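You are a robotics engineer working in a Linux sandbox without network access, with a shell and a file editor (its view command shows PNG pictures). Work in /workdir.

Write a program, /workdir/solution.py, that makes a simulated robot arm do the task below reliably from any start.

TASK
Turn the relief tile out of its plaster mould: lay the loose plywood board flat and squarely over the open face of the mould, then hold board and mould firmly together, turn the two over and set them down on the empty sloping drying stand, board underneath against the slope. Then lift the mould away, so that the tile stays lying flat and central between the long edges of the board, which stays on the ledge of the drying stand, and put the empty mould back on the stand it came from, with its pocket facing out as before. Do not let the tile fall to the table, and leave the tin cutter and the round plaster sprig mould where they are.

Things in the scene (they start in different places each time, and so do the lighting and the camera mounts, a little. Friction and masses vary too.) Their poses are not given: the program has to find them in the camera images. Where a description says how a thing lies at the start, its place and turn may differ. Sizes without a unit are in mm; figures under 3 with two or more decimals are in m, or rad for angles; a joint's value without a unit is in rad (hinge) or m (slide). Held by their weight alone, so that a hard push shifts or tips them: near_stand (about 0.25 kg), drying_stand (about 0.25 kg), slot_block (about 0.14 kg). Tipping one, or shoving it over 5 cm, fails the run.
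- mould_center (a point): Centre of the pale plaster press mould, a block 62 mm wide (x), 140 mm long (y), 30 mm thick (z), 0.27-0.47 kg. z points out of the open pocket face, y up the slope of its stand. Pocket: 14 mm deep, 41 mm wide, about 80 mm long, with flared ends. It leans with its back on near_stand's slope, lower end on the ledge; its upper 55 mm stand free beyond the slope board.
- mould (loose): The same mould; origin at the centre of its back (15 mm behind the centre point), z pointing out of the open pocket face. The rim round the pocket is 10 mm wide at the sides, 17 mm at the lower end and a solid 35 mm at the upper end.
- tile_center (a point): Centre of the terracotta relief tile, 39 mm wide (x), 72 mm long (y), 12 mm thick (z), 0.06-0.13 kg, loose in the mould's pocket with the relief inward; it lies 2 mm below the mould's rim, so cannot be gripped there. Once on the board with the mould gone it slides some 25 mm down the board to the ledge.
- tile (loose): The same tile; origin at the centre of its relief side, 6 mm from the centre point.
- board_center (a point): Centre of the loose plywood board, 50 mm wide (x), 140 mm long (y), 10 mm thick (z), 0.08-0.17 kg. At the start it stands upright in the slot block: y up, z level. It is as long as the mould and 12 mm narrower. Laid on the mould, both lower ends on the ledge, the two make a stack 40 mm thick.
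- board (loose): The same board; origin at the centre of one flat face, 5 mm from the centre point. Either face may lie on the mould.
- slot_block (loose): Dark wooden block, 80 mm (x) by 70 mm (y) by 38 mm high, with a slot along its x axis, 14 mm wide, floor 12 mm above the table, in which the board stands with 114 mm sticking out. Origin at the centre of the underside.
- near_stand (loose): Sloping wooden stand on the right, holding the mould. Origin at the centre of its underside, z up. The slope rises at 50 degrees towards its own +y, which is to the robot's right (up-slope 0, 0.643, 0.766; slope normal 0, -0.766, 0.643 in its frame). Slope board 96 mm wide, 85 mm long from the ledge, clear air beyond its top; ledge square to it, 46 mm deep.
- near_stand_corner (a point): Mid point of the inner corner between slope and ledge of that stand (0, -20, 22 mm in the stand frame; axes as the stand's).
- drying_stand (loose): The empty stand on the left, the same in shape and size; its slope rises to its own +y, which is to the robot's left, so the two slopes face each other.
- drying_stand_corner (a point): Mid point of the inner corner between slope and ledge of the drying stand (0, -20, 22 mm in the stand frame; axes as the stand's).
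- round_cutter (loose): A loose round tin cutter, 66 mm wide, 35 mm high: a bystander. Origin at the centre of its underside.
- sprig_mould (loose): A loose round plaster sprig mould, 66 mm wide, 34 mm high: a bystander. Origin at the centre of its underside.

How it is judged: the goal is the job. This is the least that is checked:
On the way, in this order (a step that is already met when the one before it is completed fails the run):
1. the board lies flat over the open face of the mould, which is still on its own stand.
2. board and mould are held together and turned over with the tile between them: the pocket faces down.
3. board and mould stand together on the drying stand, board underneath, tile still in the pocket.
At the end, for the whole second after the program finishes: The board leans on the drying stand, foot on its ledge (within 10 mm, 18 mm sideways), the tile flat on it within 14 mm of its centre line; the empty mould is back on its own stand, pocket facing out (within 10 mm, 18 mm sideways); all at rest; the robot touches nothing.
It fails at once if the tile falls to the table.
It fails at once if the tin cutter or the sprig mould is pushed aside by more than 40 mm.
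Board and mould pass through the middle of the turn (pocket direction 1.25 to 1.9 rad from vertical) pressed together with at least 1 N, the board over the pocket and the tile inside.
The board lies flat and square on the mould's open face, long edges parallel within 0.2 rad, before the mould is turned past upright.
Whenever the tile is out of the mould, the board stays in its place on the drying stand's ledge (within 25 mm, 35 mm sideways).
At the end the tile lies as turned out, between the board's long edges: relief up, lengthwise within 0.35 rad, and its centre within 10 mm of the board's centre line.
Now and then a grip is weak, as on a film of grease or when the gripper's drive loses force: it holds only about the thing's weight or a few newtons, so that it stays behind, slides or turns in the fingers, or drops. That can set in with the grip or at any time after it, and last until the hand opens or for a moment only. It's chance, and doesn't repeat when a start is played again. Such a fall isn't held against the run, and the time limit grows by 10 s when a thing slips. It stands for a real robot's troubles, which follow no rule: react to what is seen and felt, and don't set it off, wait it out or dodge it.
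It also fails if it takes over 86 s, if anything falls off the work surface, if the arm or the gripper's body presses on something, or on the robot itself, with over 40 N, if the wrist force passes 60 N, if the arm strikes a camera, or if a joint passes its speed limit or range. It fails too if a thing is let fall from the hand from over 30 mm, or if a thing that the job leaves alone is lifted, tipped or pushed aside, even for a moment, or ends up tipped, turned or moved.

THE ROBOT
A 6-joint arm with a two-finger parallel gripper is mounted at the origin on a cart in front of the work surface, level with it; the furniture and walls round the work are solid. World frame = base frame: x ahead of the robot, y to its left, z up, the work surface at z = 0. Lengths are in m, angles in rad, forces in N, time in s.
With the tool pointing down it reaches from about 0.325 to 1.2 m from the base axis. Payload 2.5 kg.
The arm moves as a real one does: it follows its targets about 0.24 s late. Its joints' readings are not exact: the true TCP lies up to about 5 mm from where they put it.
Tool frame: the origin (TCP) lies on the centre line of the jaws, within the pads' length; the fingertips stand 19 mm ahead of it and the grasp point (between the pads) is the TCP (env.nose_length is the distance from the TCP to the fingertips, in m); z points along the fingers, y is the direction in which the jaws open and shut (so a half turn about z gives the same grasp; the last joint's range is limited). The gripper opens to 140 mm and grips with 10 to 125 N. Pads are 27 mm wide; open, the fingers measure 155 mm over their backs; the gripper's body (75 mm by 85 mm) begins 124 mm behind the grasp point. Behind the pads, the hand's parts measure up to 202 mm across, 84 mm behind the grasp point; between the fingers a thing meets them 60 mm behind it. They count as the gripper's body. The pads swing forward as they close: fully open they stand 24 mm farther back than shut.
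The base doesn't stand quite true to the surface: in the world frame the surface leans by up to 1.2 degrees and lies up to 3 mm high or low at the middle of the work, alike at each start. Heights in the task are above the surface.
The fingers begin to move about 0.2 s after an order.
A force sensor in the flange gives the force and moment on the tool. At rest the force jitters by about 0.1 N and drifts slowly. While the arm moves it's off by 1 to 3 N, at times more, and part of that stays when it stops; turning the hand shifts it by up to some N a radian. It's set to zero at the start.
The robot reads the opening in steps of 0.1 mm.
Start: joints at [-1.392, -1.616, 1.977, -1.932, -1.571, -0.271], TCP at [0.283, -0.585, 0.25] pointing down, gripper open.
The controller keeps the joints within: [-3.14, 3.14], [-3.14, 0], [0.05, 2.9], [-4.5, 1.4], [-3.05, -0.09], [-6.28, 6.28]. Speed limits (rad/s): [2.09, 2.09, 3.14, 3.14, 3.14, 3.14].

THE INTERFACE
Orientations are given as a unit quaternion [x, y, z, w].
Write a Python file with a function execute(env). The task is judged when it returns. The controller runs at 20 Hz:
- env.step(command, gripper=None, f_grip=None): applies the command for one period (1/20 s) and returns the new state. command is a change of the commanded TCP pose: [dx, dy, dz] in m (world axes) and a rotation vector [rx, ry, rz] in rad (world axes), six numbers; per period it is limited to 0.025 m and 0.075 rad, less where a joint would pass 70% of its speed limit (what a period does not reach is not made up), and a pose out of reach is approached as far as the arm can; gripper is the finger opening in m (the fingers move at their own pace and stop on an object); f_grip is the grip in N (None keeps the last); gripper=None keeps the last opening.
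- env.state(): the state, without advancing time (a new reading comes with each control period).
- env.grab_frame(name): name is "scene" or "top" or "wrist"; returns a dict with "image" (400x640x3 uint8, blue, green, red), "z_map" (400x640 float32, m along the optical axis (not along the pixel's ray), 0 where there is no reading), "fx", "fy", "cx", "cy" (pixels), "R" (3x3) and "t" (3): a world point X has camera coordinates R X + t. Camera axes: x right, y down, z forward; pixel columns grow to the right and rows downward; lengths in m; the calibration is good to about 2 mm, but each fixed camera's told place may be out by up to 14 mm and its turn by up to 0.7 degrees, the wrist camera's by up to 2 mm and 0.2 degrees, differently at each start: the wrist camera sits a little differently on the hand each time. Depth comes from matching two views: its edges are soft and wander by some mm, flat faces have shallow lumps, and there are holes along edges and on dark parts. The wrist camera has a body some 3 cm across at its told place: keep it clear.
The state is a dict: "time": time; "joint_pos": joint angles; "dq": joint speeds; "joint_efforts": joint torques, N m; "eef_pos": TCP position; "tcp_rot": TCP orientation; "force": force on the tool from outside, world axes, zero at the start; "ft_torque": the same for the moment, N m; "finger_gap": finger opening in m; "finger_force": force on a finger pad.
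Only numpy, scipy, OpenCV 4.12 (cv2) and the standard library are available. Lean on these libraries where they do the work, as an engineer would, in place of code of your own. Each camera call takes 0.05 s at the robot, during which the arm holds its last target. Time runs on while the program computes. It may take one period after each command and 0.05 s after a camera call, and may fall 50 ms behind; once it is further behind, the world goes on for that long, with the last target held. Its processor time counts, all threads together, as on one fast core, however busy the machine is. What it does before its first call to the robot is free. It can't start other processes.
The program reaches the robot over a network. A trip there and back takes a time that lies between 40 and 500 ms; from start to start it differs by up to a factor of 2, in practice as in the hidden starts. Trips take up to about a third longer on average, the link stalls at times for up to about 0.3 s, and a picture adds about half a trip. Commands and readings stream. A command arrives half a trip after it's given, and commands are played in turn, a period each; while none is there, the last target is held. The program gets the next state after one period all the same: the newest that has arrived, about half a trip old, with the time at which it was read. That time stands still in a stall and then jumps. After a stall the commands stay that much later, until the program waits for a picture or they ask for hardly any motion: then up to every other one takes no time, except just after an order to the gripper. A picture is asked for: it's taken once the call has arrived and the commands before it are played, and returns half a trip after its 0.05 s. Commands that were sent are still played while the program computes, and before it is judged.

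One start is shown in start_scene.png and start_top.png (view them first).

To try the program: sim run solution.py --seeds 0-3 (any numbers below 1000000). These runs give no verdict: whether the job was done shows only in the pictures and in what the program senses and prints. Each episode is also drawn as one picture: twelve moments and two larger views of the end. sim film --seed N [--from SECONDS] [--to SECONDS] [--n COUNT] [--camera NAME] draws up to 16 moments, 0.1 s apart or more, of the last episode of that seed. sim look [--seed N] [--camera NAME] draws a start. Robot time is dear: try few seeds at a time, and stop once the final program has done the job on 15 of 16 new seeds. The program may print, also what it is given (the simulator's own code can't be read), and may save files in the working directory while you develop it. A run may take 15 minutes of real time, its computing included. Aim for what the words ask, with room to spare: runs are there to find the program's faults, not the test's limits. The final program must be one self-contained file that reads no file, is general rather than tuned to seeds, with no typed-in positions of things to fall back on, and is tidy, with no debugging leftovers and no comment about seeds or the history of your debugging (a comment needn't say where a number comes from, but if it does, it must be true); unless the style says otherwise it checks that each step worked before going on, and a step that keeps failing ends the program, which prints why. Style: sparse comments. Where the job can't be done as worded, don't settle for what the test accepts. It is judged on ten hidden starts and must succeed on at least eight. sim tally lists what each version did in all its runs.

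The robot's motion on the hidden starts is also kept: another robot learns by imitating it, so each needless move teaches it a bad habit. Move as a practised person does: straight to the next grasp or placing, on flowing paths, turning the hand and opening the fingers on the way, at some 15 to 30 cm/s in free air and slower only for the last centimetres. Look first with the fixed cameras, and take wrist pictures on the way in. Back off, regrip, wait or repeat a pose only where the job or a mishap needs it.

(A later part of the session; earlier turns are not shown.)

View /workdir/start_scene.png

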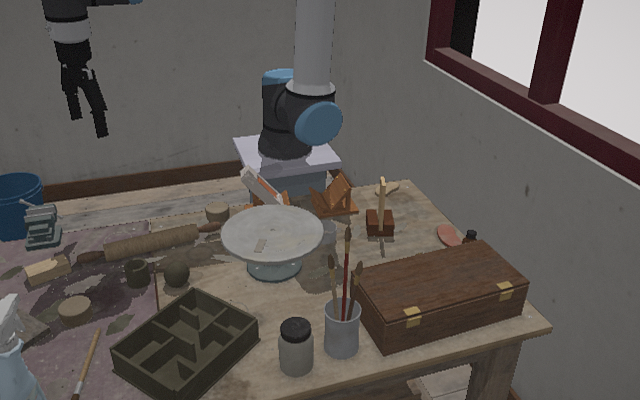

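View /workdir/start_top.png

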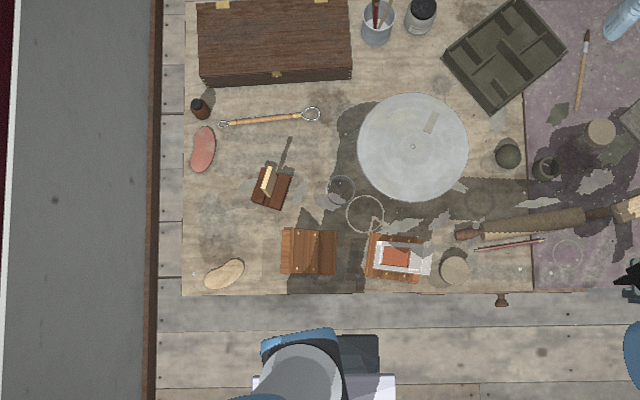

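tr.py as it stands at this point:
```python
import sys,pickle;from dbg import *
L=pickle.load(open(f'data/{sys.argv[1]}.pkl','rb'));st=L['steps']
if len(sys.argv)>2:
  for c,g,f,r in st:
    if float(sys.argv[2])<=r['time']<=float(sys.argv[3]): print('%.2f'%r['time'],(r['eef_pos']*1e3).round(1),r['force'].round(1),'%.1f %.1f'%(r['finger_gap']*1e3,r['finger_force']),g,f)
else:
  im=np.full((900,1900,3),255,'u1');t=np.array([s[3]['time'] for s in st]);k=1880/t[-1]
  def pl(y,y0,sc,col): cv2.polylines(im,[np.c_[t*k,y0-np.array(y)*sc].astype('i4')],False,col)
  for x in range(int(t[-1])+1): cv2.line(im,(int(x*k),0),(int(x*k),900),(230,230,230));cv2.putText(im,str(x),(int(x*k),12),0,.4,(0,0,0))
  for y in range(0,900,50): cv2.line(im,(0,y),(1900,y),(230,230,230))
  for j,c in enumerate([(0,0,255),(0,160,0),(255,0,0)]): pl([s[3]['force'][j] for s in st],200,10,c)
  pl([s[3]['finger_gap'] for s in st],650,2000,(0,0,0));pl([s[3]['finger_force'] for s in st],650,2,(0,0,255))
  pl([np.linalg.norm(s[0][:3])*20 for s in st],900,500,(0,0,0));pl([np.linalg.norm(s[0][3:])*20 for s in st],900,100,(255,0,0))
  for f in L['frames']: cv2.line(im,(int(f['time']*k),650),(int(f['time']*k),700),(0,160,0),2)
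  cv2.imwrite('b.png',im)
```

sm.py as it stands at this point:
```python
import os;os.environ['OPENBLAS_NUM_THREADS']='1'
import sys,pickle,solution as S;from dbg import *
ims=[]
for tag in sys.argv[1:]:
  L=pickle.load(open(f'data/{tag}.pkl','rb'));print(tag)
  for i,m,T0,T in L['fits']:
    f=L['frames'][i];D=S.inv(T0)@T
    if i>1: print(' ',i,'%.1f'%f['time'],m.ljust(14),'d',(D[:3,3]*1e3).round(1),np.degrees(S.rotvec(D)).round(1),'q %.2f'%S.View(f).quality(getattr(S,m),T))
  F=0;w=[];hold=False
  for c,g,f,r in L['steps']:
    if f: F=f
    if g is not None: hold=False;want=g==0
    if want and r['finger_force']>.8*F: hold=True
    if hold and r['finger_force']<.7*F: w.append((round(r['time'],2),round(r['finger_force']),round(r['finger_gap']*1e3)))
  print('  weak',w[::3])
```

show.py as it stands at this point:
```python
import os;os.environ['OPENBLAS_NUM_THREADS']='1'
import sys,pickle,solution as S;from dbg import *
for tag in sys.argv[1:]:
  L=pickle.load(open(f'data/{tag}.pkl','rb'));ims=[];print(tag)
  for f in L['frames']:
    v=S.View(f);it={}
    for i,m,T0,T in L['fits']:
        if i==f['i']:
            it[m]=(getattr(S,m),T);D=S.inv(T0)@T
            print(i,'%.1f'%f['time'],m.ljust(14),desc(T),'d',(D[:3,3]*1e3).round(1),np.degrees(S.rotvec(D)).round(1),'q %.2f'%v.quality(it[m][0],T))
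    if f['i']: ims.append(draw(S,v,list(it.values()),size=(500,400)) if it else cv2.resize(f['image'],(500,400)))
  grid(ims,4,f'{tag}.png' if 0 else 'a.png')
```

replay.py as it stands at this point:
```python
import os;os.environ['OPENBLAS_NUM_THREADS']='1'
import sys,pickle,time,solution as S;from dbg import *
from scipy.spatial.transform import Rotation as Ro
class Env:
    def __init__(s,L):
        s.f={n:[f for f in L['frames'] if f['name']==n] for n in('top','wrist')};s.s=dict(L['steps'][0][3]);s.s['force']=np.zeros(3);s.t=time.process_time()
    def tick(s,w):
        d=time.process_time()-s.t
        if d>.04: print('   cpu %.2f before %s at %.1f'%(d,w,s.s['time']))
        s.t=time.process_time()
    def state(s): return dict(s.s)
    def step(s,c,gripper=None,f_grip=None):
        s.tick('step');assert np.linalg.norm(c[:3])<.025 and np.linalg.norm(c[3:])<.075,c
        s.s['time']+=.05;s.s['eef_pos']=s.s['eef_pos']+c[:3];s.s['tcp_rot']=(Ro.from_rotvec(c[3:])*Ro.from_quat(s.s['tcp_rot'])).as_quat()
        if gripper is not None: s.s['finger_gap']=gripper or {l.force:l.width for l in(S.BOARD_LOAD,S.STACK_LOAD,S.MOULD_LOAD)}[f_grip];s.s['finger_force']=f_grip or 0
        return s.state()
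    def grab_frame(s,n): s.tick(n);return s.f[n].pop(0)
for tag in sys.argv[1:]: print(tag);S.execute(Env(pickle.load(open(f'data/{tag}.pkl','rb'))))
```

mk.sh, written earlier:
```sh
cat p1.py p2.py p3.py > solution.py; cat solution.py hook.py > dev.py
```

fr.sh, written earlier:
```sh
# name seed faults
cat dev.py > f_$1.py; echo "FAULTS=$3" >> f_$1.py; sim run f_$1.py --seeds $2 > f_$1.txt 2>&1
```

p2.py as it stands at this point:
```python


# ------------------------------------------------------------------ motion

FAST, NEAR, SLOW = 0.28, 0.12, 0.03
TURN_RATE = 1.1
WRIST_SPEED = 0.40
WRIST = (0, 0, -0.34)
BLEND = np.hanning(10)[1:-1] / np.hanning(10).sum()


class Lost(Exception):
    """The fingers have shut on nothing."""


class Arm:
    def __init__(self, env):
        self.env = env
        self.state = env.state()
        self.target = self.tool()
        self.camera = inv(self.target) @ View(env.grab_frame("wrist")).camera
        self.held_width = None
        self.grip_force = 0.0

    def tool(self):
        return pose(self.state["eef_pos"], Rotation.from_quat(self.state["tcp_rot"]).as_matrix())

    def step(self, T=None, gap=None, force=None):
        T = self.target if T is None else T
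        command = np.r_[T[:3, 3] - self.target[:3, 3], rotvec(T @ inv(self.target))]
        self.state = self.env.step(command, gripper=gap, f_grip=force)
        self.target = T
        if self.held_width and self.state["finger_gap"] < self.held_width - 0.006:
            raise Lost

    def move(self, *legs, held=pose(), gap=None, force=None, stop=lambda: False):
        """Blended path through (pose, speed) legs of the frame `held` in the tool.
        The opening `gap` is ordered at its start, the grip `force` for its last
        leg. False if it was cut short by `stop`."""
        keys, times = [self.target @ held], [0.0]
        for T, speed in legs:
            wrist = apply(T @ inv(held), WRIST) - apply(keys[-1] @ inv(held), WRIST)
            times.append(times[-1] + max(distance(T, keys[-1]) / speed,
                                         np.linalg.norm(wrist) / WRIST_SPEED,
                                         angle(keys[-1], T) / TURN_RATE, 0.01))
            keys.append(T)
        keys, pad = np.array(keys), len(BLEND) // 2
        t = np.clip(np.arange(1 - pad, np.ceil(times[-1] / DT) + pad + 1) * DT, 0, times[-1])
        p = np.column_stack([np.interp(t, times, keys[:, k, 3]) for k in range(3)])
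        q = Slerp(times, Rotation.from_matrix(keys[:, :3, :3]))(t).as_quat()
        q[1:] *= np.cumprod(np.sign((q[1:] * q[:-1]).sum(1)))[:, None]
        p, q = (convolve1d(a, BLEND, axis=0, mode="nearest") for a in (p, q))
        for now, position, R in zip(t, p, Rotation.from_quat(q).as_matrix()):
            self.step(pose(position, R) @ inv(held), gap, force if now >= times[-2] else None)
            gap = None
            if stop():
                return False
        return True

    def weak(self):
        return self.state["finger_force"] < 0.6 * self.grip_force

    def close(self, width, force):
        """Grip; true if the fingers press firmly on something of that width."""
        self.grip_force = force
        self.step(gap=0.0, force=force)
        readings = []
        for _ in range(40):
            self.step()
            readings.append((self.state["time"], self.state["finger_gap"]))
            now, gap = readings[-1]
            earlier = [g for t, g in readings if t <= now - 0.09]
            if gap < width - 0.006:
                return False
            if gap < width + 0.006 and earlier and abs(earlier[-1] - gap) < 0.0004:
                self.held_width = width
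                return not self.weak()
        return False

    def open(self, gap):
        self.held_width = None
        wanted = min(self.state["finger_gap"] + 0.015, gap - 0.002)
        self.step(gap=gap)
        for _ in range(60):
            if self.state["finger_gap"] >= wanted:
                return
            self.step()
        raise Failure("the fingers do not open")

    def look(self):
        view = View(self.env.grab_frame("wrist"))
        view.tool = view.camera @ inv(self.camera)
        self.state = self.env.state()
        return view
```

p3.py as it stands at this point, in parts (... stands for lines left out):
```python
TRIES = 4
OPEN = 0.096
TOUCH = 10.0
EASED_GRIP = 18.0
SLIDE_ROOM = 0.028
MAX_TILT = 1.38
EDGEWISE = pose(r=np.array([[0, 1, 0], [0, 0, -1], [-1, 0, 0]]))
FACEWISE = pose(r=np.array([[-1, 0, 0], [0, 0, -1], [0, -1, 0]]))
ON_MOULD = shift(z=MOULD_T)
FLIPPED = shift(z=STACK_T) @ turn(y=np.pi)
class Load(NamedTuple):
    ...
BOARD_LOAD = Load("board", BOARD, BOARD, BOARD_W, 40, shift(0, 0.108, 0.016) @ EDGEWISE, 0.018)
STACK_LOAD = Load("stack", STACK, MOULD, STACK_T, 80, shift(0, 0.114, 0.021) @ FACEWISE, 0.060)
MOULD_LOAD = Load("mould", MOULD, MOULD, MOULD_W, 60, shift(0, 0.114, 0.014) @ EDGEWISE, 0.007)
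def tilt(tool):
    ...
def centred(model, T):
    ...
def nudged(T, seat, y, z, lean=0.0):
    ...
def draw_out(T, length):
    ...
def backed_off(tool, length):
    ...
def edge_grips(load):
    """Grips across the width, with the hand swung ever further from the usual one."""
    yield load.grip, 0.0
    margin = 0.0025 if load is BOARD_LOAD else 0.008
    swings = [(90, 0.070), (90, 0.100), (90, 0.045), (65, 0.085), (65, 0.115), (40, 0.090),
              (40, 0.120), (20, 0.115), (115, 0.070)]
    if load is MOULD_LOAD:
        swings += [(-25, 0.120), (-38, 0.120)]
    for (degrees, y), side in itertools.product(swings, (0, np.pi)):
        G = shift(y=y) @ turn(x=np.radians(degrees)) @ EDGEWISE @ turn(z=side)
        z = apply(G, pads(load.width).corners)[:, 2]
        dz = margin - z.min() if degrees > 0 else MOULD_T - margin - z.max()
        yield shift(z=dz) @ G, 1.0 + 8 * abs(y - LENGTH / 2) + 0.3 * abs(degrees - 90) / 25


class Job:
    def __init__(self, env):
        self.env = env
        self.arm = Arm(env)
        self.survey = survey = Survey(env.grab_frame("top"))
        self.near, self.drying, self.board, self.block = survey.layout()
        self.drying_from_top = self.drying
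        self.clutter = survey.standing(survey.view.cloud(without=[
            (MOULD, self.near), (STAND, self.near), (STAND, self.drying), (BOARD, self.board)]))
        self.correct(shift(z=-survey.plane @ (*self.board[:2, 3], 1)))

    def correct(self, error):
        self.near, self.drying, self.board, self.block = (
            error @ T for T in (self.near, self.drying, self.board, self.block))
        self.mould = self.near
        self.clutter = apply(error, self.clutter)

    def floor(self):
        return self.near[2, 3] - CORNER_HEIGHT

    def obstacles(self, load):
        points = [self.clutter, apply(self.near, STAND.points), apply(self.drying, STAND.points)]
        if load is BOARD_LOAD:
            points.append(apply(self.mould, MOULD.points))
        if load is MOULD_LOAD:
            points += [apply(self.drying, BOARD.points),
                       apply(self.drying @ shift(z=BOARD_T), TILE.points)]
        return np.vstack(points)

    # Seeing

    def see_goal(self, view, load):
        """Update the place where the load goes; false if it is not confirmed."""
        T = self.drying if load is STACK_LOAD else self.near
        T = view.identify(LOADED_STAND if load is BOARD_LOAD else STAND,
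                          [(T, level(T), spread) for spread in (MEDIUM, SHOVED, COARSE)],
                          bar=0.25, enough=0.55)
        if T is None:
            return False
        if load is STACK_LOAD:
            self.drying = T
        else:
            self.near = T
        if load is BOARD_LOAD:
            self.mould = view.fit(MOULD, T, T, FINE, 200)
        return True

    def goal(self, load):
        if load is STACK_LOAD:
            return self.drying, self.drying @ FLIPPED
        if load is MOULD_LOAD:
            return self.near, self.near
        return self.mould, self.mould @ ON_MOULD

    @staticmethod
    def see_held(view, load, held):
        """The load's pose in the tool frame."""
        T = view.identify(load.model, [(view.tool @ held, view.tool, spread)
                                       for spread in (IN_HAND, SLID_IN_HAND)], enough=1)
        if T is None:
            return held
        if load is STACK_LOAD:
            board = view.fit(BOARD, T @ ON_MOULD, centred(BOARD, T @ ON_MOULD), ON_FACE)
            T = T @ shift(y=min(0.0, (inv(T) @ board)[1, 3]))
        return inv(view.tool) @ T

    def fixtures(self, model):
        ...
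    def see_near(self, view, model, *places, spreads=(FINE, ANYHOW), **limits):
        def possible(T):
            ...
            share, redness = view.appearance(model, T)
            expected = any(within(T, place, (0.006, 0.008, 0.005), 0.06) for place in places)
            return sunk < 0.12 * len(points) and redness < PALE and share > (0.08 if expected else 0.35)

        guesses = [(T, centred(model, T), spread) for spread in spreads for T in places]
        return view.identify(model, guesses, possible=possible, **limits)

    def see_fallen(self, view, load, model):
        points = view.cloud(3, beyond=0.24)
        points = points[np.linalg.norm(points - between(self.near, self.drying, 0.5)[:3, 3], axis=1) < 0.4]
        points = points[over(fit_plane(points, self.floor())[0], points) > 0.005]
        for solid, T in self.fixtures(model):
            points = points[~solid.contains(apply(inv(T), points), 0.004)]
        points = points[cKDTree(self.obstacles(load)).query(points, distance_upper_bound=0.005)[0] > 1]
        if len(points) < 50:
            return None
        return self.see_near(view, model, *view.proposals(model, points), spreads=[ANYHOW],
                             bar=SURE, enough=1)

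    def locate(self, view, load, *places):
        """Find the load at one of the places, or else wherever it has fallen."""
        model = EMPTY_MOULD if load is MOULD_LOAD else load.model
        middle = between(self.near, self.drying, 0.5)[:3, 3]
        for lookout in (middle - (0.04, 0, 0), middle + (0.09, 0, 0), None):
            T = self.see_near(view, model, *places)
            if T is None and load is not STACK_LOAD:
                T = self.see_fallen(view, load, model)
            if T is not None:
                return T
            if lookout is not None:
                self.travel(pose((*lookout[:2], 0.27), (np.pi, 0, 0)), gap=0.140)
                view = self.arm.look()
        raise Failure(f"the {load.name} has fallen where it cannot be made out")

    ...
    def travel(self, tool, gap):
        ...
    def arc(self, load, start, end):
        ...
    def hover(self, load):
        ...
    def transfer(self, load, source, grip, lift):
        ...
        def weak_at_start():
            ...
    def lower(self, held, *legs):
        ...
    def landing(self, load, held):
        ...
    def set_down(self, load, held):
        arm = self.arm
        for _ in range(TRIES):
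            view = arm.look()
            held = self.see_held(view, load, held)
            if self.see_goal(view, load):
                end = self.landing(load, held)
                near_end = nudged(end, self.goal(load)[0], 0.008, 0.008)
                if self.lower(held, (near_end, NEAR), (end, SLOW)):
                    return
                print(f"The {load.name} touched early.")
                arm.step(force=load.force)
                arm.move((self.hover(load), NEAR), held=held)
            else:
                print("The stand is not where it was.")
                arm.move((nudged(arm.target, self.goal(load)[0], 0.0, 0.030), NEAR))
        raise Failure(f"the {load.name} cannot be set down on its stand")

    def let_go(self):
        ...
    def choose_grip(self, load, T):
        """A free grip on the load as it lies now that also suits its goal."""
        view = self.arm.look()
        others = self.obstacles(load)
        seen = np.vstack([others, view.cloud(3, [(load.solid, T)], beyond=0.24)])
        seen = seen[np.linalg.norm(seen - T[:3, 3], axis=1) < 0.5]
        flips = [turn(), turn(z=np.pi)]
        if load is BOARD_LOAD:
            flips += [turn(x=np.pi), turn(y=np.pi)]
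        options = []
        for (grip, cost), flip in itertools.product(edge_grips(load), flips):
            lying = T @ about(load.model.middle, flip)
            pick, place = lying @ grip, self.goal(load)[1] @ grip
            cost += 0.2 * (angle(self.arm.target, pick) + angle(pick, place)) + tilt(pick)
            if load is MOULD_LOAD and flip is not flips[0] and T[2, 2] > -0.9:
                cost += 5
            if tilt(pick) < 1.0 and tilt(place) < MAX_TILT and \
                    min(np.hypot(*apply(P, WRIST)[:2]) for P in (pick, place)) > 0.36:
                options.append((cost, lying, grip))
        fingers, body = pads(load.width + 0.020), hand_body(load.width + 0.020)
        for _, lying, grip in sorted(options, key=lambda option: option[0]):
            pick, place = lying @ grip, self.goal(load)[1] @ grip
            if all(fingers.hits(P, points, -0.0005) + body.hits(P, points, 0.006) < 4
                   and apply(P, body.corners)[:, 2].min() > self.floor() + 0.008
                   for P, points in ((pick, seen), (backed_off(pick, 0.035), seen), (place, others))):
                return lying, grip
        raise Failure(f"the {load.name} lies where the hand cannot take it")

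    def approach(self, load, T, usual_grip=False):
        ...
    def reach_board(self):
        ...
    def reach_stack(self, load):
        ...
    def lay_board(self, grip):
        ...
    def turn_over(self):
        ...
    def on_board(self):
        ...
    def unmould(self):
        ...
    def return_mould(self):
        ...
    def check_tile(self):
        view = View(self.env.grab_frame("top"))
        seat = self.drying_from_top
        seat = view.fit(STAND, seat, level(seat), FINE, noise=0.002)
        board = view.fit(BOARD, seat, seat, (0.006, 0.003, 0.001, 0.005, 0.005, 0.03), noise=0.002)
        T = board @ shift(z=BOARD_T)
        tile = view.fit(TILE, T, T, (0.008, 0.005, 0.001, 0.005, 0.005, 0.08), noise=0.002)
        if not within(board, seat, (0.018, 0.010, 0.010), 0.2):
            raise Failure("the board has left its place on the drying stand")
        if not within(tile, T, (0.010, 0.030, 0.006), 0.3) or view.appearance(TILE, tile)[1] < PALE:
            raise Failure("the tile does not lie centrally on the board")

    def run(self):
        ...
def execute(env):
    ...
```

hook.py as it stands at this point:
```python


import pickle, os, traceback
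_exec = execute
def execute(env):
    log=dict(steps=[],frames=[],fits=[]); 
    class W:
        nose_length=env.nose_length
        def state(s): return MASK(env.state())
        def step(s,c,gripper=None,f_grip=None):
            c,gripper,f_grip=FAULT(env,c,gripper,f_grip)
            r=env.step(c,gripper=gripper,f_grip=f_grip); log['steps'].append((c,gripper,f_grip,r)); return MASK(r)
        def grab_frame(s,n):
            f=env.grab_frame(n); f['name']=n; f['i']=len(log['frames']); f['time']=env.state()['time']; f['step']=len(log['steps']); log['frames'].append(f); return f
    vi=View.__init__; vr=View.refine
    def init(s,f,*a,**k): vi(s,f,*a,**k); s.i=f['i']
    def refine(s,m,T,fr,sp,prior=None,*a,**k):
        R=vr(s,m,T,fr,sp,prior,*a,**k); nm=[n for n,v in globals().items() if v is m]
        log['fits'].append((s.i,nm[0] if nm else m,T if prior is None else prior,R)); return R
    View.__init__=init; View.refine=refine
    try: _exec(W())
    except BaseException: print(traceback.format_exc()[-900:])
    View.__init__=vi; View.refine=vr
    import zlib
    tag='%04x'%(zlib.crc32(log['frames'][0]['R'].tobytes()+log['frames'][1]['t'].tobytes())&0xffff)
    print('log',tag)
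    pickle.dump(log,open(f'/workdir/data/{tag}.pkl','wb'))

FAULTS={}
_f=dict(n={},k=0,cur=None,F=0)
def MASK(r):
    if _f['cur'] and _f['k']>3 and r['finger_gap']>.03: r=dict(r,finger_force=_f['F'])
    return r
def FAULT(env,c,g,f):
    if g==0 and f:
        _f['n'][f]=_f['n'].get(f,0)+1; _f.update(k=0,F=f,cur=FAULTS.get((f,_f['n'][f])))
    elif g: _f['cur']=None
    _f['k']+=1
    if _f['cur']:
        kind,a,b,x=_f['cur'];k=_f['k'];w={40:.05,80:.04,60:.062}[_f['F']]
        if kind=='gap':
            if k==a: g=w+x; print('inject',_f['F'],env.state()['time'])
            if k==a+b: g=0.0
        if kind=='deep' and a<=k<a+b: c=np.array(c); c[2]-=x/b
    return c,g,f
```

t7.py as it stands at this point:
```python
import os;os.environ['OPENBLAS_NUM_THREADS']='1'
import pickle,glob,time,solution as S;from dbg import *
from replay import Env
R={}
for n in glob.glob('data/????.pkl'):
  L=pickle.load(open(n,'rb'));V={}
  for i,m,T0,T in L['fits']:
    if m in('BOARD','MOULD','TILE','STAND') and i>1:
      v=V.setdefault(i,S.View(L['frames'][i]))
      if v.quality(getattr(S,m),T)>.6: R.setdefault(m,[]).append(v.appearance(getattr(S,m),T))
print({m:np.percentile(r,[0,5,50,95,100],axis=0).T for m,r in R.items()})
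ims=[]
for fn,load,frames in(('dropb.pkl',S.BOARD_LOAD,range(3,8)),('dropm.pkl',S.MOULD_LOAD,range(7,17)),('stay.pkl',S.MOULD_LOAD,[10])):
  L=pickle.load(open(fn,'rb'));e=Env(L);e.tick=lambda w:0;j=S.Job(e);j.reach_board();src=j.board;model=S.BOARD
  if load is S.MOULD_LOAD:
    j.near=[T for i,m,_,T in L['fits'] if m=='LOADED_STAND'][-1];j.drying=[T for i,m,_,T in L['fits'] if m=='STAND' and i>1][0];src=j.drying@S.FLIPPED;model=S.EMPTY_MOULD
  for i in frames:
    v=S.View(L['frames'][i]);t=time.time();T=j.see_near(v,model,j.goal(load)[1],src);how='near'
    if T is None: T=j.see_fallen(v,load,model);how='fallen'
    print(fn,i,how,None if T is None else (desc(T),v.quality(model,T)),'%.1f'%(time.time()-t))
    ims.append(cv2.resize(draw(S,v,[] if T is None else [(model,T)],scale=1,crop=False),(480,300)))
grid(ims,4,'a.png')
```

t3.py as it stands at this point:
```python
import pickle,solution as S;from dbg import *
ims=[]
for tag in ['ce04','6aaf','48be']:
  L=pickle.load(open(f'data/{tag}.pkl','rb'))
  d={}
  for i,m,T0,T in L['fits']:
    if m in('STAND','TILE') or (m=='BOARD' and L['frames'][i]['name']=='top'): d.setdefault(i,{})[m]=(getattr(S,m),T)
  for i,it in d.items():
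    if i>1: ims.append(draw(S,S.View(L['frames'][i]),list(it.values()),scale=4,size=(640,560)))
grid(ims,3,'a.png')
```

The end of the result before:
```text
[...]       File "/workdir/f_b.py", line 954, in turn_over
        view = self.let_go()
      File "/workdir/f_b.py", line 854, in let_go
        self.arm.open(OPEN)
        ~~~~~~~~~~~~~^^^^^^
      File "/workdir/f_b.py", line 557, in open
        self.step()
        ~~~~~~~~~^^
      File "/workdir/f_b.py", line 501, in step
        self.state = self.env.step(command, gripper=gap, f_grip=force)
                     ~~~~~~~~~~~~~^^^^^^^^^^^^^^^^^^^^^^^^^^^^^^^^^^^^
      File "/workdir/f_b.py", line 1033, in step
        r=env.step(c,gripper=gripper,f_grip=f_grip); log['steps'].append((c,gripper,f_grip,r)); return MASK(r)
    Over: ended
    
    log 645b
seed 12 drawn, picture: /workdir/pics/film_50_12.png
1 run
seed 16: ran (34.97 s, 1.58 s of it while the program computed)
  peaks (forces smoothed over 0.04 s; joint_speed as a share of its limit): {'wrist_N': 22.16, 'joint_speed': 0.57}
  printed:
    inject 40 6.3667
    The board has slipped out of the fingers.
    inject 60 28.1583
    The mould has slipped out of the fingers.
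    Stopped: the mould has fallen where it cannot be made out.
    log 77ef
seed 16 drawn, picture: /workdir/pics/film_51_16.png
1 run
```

```bash
cd /workdir; python3 tr.py 645b 22.3 24;  python3 sm.py 645b | tail -16; python3 show.py 77ef | grep -v 'q 0.[0-4]'
```

View /workdir/pics/film_51_16.png

View /workdir/pics/film_50_12.png

```text
22.40 [503.6 182.2 183. ] [ 0.5 -0.9 -5.1] 38.0 79.2 None None
22.46 [503.8 183.1 182.7] [ 1.2 -1.4 -4.7] 38.0 79.2 None None
22.50 [503.9 183.5 182.6] [ 0.4 -1.9 -4.8] 38.0 79.2 None None
22.56 [504.  184.  182.1] [ 0.5 -2.2 -4.7] 38.0 79.2 None None
22.61 [504.1 184.5 181.1] [ 0.6 -2.3 -4. ] 38.0 79.3 None None
22.66 [504.3 185.2 179.5] [ 0.8 -2.  -4.1] 38.0 79.3 None None
22.71 [504.6 186.5 177. ] [-0.1 -2.  -3.8] 38.0 79.3 None None
22.75 [504.9 187.9 174.2] [ 0.2 -2.7 -4.1] 38.0 79.3 None None
22.81 [505.5 190.9 169.2] [ 0.7 -2.8 -3.5] 38.0 79.3 None None
22.85 [505.9 193.5 164.9] [ 1.8 -2.1 -3.8] 38.0 79.3 None None
22.90 [506.6 197.  159.3] [ 1.1 -1.4 -4.2] 38.0 79.3 None 18.0
22.96 [507.3 201.3 152.5] [ 1.3 -0.3 -4.6] 38.0 79.3 None 18.0
23.01 [507.9 204.8 146.8] [ 2.  -0.3 -4.1] 38.0 79.3 None 18.0
23.06 [508.4 207.9 141.6] [ 0.4 -1.1 -4.7] 38.0 79.3 None 18.0
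23.11 [508.8 210.4 137.2] [ 0.4  0.4 -4.7] 38.0 79.3 None 18.0
23.15 [509.1 212.1 134. ] [ 0.2 -0.2 -4.6] 38.0 79.3 None 18.0
23.20 [509.4 213.6 130.8] [ 0.2 -0.7 -4.4] 38.0 79.3 None 18.0
23.25 [509.7 214.8 128.3] [ 0.9  0.3 -4.3] 38.0 79.3 None 18.0
23.30 [509.8 215.6 126. ] [ 0.9 -1.  -3.9] 38.0 79.3 None 18.0
23.35 [510.  216.2 124.3] [-0.4  1.2  7.5] 38.0 80.4 None 18.0
23.40 [510.6 216.6 123.5] [-11.2   1.   34.1] 38.1 83.6 None None
23.45 [511.2 216.7 123.3] [-10.9  -2.2  46.6] 38.1 84.5 0.096 None
23.49 [511.6 216.8 123.2] [-13.9  -2.7  58.4] 38.1 85.5 None None
  3 7.1 BOARD          d [-11.7  -4.7   1.4] [-0.5  3.4 -6.4] q 0.95
  3 7.1 BOARD          d [-3.9  5.6 -0.4] [ 0.5 -3.4 -6.4] q 0.94
  3 7.1 BOARD          d [12.9  6.8 -0.4] [ 1.  -3.3  8.6] q 0.94
  5 9.6 BOARD          d [0.6 1.1 0.6] [ 0.1  0.  -0. ] q 0.95
  6 13.7 BOARD          d [ 0.1  0.8 -0.5] [-0. -0.  0.] q 0.73
  6 13.7 BOARD          d [ 0.1  0.8 -0.5] [-0. -0.  0.] q 0.74
  6 13.7 LOADED_STAND   d [0.4 4.6 2.8] [-0.   0.2  0.1] q 0.75
  6 13.7 MOULD          d [ 0.1 -0.1 -0. ] [ 0.  0. -0.] q 0.00
  7 15.4 MOULD          d [-0.2 -1.3  0.2] [ 0.   0.1 -0.3] q 0.76
  7 15.4 BOARD          d [-0.4  2.1  0.2] [ 0.1  0.3 -0.1] q 0.91
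  8 18.0 MOULD          d [-0.7 -0.4  0.5] [-0.1  0.2  0.2] q 0.86
  9 22.3 MOULD          d [ 1.2 -1.3  0.9] [-0.   0.   0.6] q 0.78
  9 22.3 MOULD          d [ 1.3 -1.3  0.8] [0.  0.1 0.6] q 0.79
  9 22.3 BOARD          d [-1.1 -0.1 -0.2] [ 0.   0.  -0.3] q 0.79
  9 22.3 STAND          d [ 1.4  1.  -0.1] [ 0.1 -0.2  0.3] q 0.75
  weak [(5.17, 12, 50), (5.33, 2, 50)]
77ef
1 0.3 LOADED_STAND   [426.4  49.9  26.7 176.3  50.   -0.1] d [-2.4 -7.5  2.7] [ 0.1 -2.8 -2.5] q 0.56
1 0.3 STAND          [578.2 -45.4  30.8   8.9  50.1  -0. ] d [-6.7 -2.6 -0.1] [ 0.1 -0.5 -0.4] q 0.71
2 3.7 LOADED_BLOCK   [ 595.5  137.1   12.9 -162.2   90.1   -0.2] d [-9.8  2.6  6.2] [ 0.  -1.3 -0.2] q 0.54
2 3.7 BLOCK          [ 595.4  137.1   13.  -162.3   90.1   -0.2] d [ 0.1  0.1 -0. ] [-0.1 -0.1 -0.1] q 0.86
2 3.7 BOARD          [ 605.2  140.3   12.6 -161.6   90.2   -0.3] d [-10.2  -0.3   0. ] [ 0.1  0.6 -0.1] q 0.90
3 7.0 LOADED_STAND   [432.7  57.6  20.1 176.1  50.3  -0.2] d [ 0.8  1.8 -1.1] [ 0.3 -0.  -0.1] q 0.86
3 7.0 MOULD          [432.8  58.2  20.2 176.3  50.2  -0.2] d [-0.  -0.3  0.4] [-0.1  0.1  0. ] q 0.93
4 7.7 MOULD          [433.   57.9  19.9 176.3  50.3  -0.3] d [-0.2 -0.  -0.3] [ 0.1  0.1 -0.1] q 0.91
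4 7.7 BOARD          [428.6  73.9  33.2 176.4  50.1  -0.2] d [ 5.4  0.2 -9.5] [-0.2  0.   0.2] q 0.67
4 7.7 BOARD          [427.2  72.3  32.5 179.9  50.6   3.4] d [  6.6   0.8 -11.2] [0.4 0.4 5.2] q 0.54
4 7.7 BOARD          [447.6 290.2  -0.9 177.7  -0.1   0. ] d [ 1.4  3.1 -1.2] [ 0.1 -6.4 -2.3] q 0.95
4 7.7 BOARD          [447.6 290.2  -0.9 177.7  -0.1   0.1] d [-1.9 26.3  2. ] [-1.5 -1.  -2.3] q 0.96
4 7.7 BOARD          [442.1 150.3  -1.   -2.2   0.1  -0.1] d [ -3.7 -26.2  -1.6] [ 1.5  1.  -2.2] q 0.96
4 7.7 BOARD          [442.1 150.3   9.  177.8 179.9   0. ] d [ 5.8 -2.9  0.8] [0.1 6.4 2.2] q 0.95
4 7.7 BOARD          [ 447.6  290.2    9.1   -2.3 -179.9   -0.1] d [ 2.  26.6 -2. ] [ 1.5 -1.   2.2] q 0.96
4 7.7 BOARD          [442.1 150.3   9.  177.8 179.9   0.1] d [  3.5 -26.4   1.6] [-1.5  1.   2.2] q 0.96
6 10.0 BOARD          [447.7 290.   -1.  177.7   0.1  -0.1] d [-0.1  0.2 -0.1] [ 0.2  0.2 -0. ] q 0.95
7 13.6 BOARD          [434.1 106.1  83.1 176.   57.9  -0.2] d [-0.4  0.7 -0.5] [ 0.   0.1 -0.1] q 0.85
7 13.6 BOARD          [434.2 106.1  83.1 176.1  57.9  -0.4] d [-0.6  0.7 -0.5] [ 0.   0.3 -0.2] q 0.78
7 13.6 LOADED_STAND   [432.5  57.   21.  175.6  50.3  -0.3] d [0.2 1.  0.1] [ 0.  -0.3 -0.4] q 0.51
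7 13.6 LOADED_STAND   [433.   57.   20.8 175.5  50.3  -0.2] d [-0.3  0.9 -0.1] [-0.  -0.5 -0.4] q 0.53
7 13.6 LOADED_STAND   [432.5  57.1  20.9 175.5  50.4  -0.2] d [0.2 1.  0.1] [ 0.  -0.4 -0.4] q 0.55
8 15.4 MOULD          [433.5  57.8  20.9 175.6  50.3  -0.2] d [-0.4 -0.6  0.6] [-0.1  0.   0.2] q 0.80
8 15.4 BOARD          [434.8  80.7  40.5 175.8  50.1  -0.5] d [0.4 0.4 0.1] [-0.2  0.3 -0.1] q 0.93
9 18.1 MOULD          [432.7  58.7  20.6 175.8  50.2  -0.2] d [ 0.9 -0.8  0.4] [-0.1  0.1  0.1] q 0.84
10 22.0 MOULD          [ 585.1  -78.4   98.8 -171.7  116.     0.6] d [ 1.2 -1.4  1.2] [-0.1  0.   0.6] q 0.89
10 22.0 MOULD          [ 585.   -78.3   98.7 -171.6  115.9    0.7] d [ 1.3 -1.4  1.4] [-0.2  0.1  0.6] q 0.89
10 22.0 BOARD          [ 581.1  -52.    85.8 -171.6  116.     0.4] d [-0.1  0.  -0.3] [-0.   0.  -0.2] q 0.85
10 22.0 STAND          [584.5 -36.2  23.4   7.4  50.2   0.3] d [-1.1 -0.4  0.1] [ 0.1 -1.4 -0.8] q 0.79
11 23.8 MOULD          [ 587.3  -66.    48.7 -172.5  129.9   -0.5] d [0.9 0.3 0.8] [ 0.  -0.  -0.3] q 0.91
11 23.8 BOARD          [ 584.7  -43.8   29.9 -172.4  129.9   -0.6] d [-0.1 -0.  -0.8] [ 0.  -0.  -0.1] q 0.80
```

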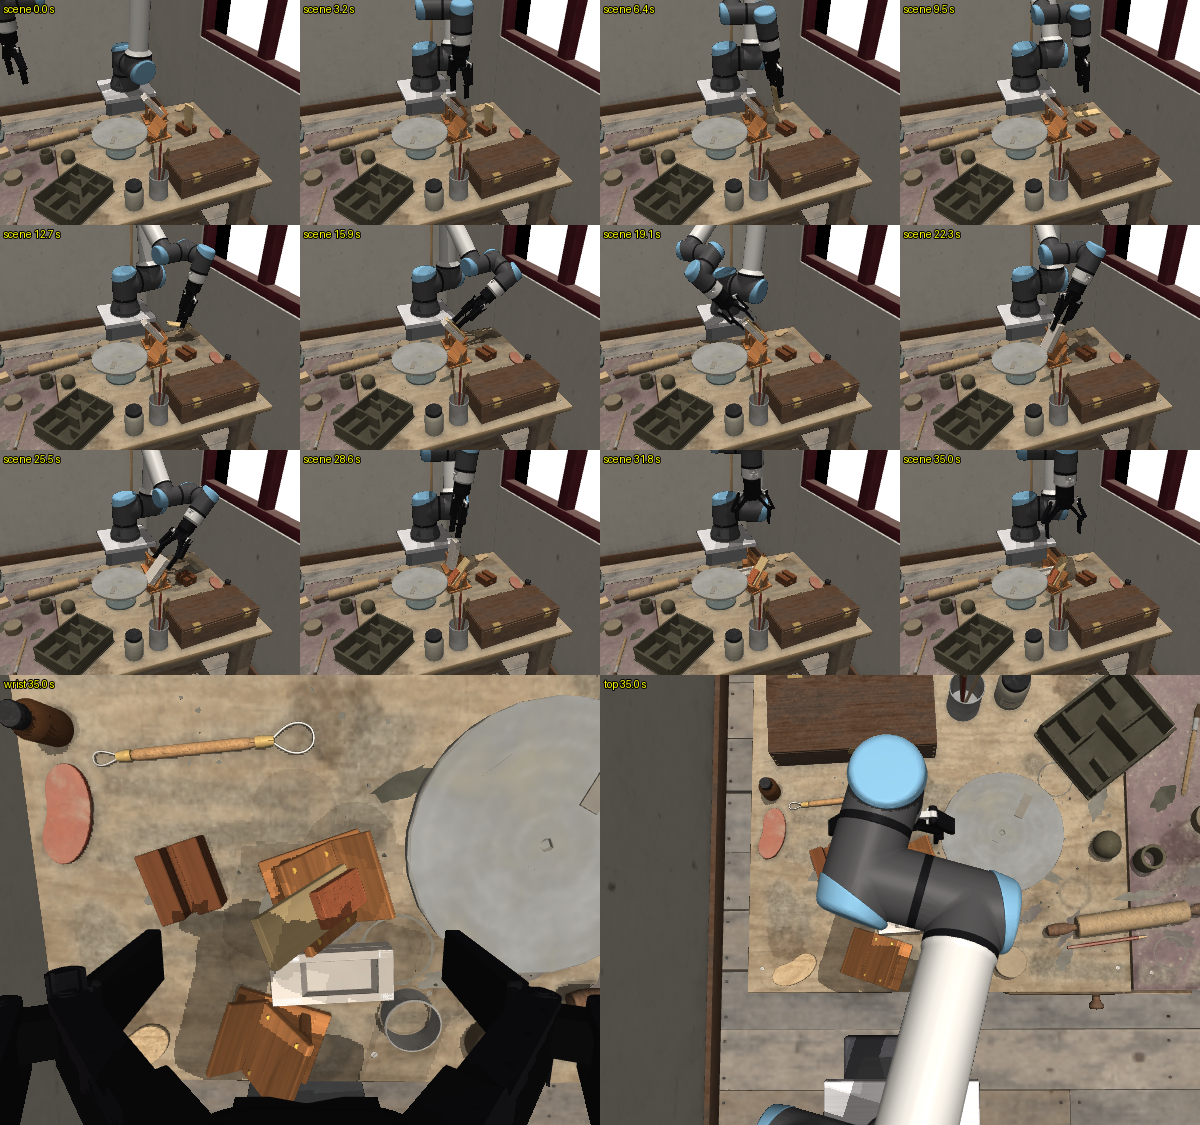

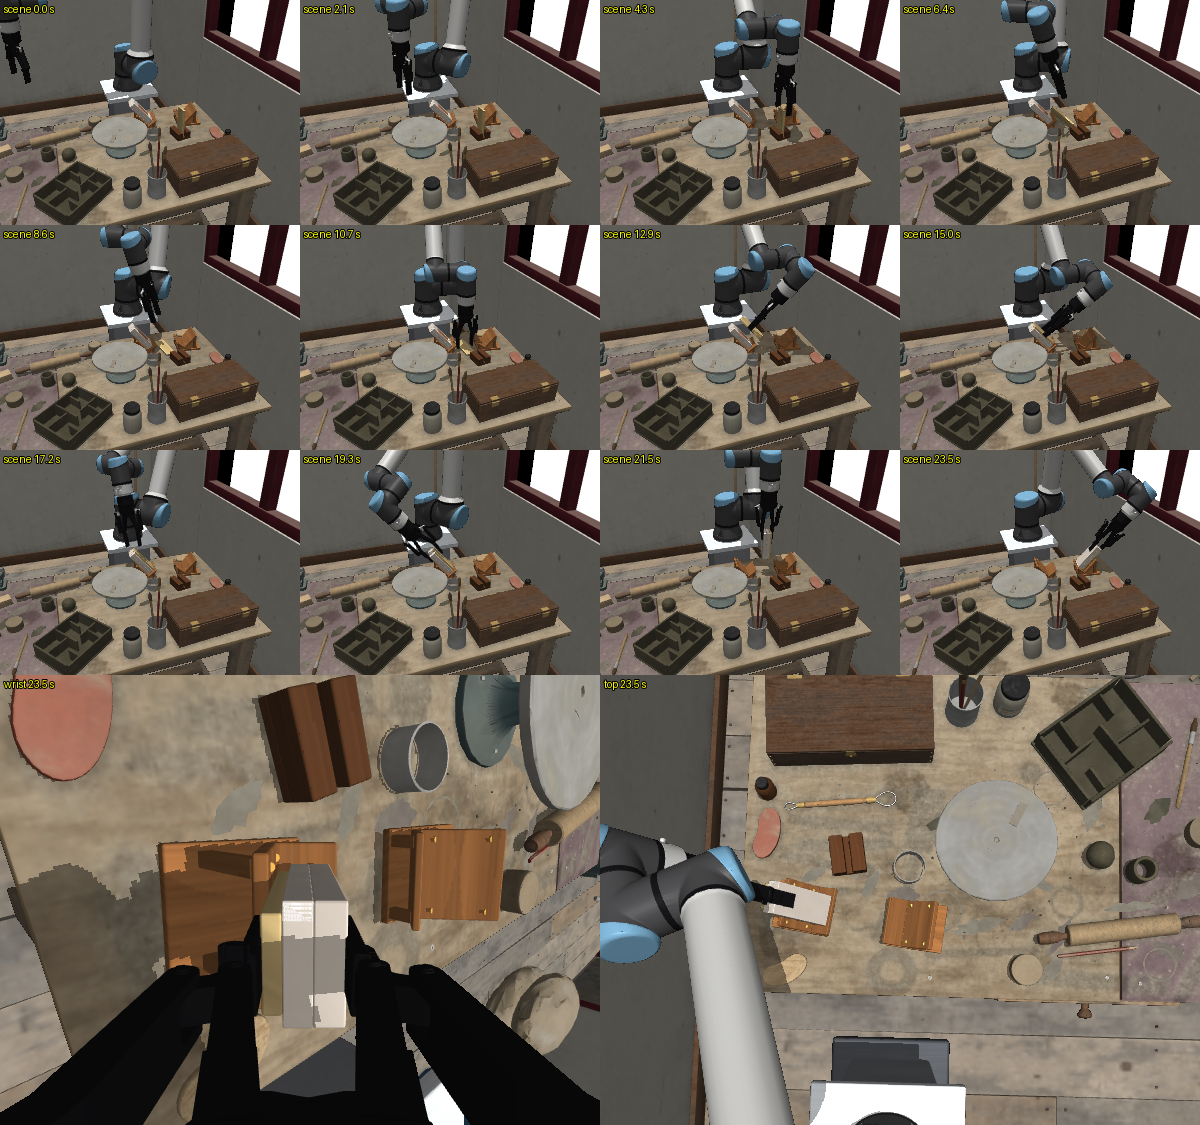

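```bash
cd /workdir; cp data/77ef.pkl dropm2.pkl; python3 - <<'E'
def rep(s,a,b):
    assert a in s,a
    return s.replace(a,b)
s=open('p2.py').read()
s=rep(s,'''            self.step(pose(position, R) @ inv(held), gap, force if now >= times[-2] else None)
            gap = None
''','''            if force and now >= times[-2]:
                self.step(pose(position, R) @ inv(held), 0.0, force)
                force = None
            else:
                self.step(pose(position, R) @ inv(held), gap)
            gap = None
''')
open('p2.py','w').write(s)
s=open('p3.py').read()
s=rep(s,"arm.step(force=load.force)","arm.step(gap=0.0, force=load.force)")
s=rep(s,'''                view = self.arm.look()
        raise Failure(f"the {load.name} has fallen''','''                view = self.arm.look()
                self.near, self.drying = (self.see_shoved(view, T) for T in (self.near, self.drying))
        raise Failure(f"the {load.name} has fallen''')
s=rep(s,'''    def see_fallen(''','''    @staticmethod
    def see_shoved(view, stand):
        guesses = [(about(stand[:3, 3], turn(z=a)) @ stand, level(stand), SHOVED)
                   for a in (0, -0.25, 0.25, -0.5, 0.5)]
        seen = view.identify(STAND, guesses, enough=0.55)
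        return stand if seen is None else seen

    def see_fallen(''')
s=rep(s,"        seat = view.fit(STAND, seat, level(seat), FINE, noise=0.002)\n","        seat = view.fit(STAND, seat, level(seat), MEDIUM, noise=0.002)\n")
s=rep(s,"        seat = self.drying_from_top\n","        seat = inv(self.top_error) @ self.drying\n")
s=rep(s,"        self.drying_from_top = self.drying\n","        self.top_error = pose()\n")
s=rep(s,"        self.mould = self.near\n        self.clutter = apply","        self.mould = self.near\n        self.top_error = error @ self.top_error\n        self.clutter = apply")
open('p3.py','w').write(s)
s=open('hook.py').read()
s=rep(s,"if g==0 and f:","if g==0 and f and f>20 and env.state()['finger_gap']>.066:")
open('hook.py','w').write(s)
s=open('t7.py').read()
s=s[:s.index("R={}")]+s[s.index("ims=[]"):]
s=s.replace("(('dropb.pkl',S.BOARD_LOAD,range(3,8)),('dropm.pkl',S.MOULD_LOAD,range(7,17)),('stay.pkl',S.MOULD_LOAD,[10]))","(('dropm2.pkl',S.MOULD_LOAD,range(12,15)),)")
s=s.replace("t=time.time();T=j","t=time.time();j.near,j.drying=[j.see_shoved(v,T) for T in(j.near,j.drying)];print(desc(j.near),desc(j.drying));T=j").replace("[] if T is None else [(model,T)]","[(S.STAND,j.near),(S.STAND,j.drying)]+([] if T is None else [(model,T)])").replace("(480,300)","(640,400)").replace("grid(ims,4","grid(ims,3")
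s+="print([ (desc(a),desc(b)) for a,b in [j.choose_grip(load,T)]]) if 0 else 0\n"
open('t8.py','w').write(s)
E
sh mk.sh; python3 t8.py;  python3 replay.py 6aaf 9a81 863c 8f3f 2>&1| grep -v cpu
sh fr.sh b 17 "{(40,1):('deep',44,5,.007),(80,1):('deep',62,5,.008),(60,1):('deep',76,5,.012)}"; cat f_b.txt
```

View /workdir/a.png

```text
[404.1  69.5  20.3 162.   50.3  -0.3] [590.5 -35.6  22.4  19.1  50.2   0.1]
dropm2.pkl 12 fallen None 1.3
[404.1  68.1  20.5 161.7  50.3  -0.4] [590.4 -36.8  22.6  18.9  50.2   0.2]
dropm2.pkl 13 fallen None 1.0
[403.6  68.9  20.6 162.1  50.4  -0.6] [591.7 -35.6  23.2  18.4  50.2   0.2]
dropm2.pkl 14 fallen None 0.6
6aaf
Traceback (most recent call last):
  File "/workdir/replay.py", line 18, in <module>
    for tag in sys.argv[1:]: print(tag);S.execute(Env(pickle.load(open(f'data/{tag}.pkl','rb'))))
                                        ~~~~~~~~~^^^^^^^^^^^^^^^^^^^^^^^^^^^^^^^^^^^^^^^^^^^^^^^^
  File "/workdir/solution.py", line 1031, in execute
    Job(env).run()
    ~~~~~~~~~~~~^^
  File "/workdir/solution.py", line 1022, in run
    self.lay_board(BOARD_LOAD.grip)
    ~~~~~~~~~~~~~~^^^^^^^^^^^^^^^^^
  File "/workdir/solution.py", line 953, in lay_board
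    self.transfer(BOARD_LOAD, self.board, grip, draw_out(self.board, 0.050))
    ~~~~~~~~~~~~~^^^^^^^^^^^^^^^^^^^^^^^^^^^^^^^^^^^^^^^^^^^^^^^^^^^^^^^^^^^
  File "/workdir/solution.py", line 817, in transfer
    self.set_down(load, held)
    ~~~~~~~~~~~~~^^^^^^^^^^^^
  File "/workdir/solution.py", line 856, in set_down
    if self.lower(held, (near_end, NEAR), (end, SLOW)):
       ~~~~~~~~~~^^^^^^^^^^^^^^^^^^^^^^^^^^^^^^^^^^^^^
  File "/workdir/solution.py", line 827, in lower
    if arm.move(*legs, held=held, force=EASED_GRIP,
       ~~~~~~~~^^^^^^^^^^^^^^^^^^^^^^^^^^^^^^^^^^^^
  File "/workdir/solution.py", line 525, in move
    self.step(pose(position, R) @ inv(held), 0.0, force)
    ~~~~~~~~~^^^^^^^^^^^^^^^^^^^^^^^^^^^^^^^^^^^^^^^^^^^
  File "/workdir/solution.py", line 501, in step
    self.state = self.env.step(command, gripper=gap, f_grip=force)
                 ~~~~~~~~~~~~~^^^^^^^^^^^^^^^^^^^^^^^^^^^^^^^^^^^^
  File "/workdir/replay.py", line 15, in step
    if gripper is not None: s.s['finger_gap']=gripper or {l.force:l.width for l in(S.BOARD_LOAD,S.STACK_LOAD,S.MOULD_LOAD)}[f_grip];s.s['finger_force']=f_grip or 0
                                                         ~~~~~~~~~~~~~~~~~~~~~~~~~~~~~~~~~~~~~~~~~~~~~~~~~~~~~~~~~~~~~~~~~~^^^^^^^^
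KeyError: 18.0
seed 17: stopped at 7.93 s: the force at the wrist passed 60 N (7.93 s, 0.12 s of it while the program computed)
  peaks (forces smoothed over 0.04 s; joint_speed as a share of its limit): {'wrist_N': 61.24, 'joint_speed': 0.41}
  printed:
    File "/workdir/f_b.py", line 1031, in execute
        Job(env).run()
        ~~~~~~~~~~~~^^
      File "/workdir/f_b.py", line 1022, in run
        self.lay_board(BOARD_LOAD.grip)
        ~~~~~~~~~~~~~~^^^^^^^^^^^^^^^^^
      File "/workdir/f_b.py", line 954, in lay_board
        view = self.let_go()
      File "/workdir/f_b.py", line 867, in let_go
        self.arm.open(OPEN)
        ~~~~~~~~~~~~~^^^^^^
      File "/workdir/f_b.py", line 557, in open
        self.step(gap=gap)
        ~~~~~~~~~^^^^^^^^^
      File "/workdir/f_b.py", line 501, in step
        self.state = self.env.step(command, gripper=gap, f_grip=force)
                     ~~~~~~~~~~~~~^^^^^^^^^^^^^^^^^^^^^^^^^^^^^^^^^^^^
      File "/workdir/f_b.py", line 1046, in step
        r=env.step(c,gripper=gripper,f_grip=f_grip); log['steps'].append((c,gripper,f_grip,r)); return MASK(r)
    Over: ended
    
    log 2c1e
seed 17 drawn, picture: /workdir/pics/film_53_17.png
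1 run
```

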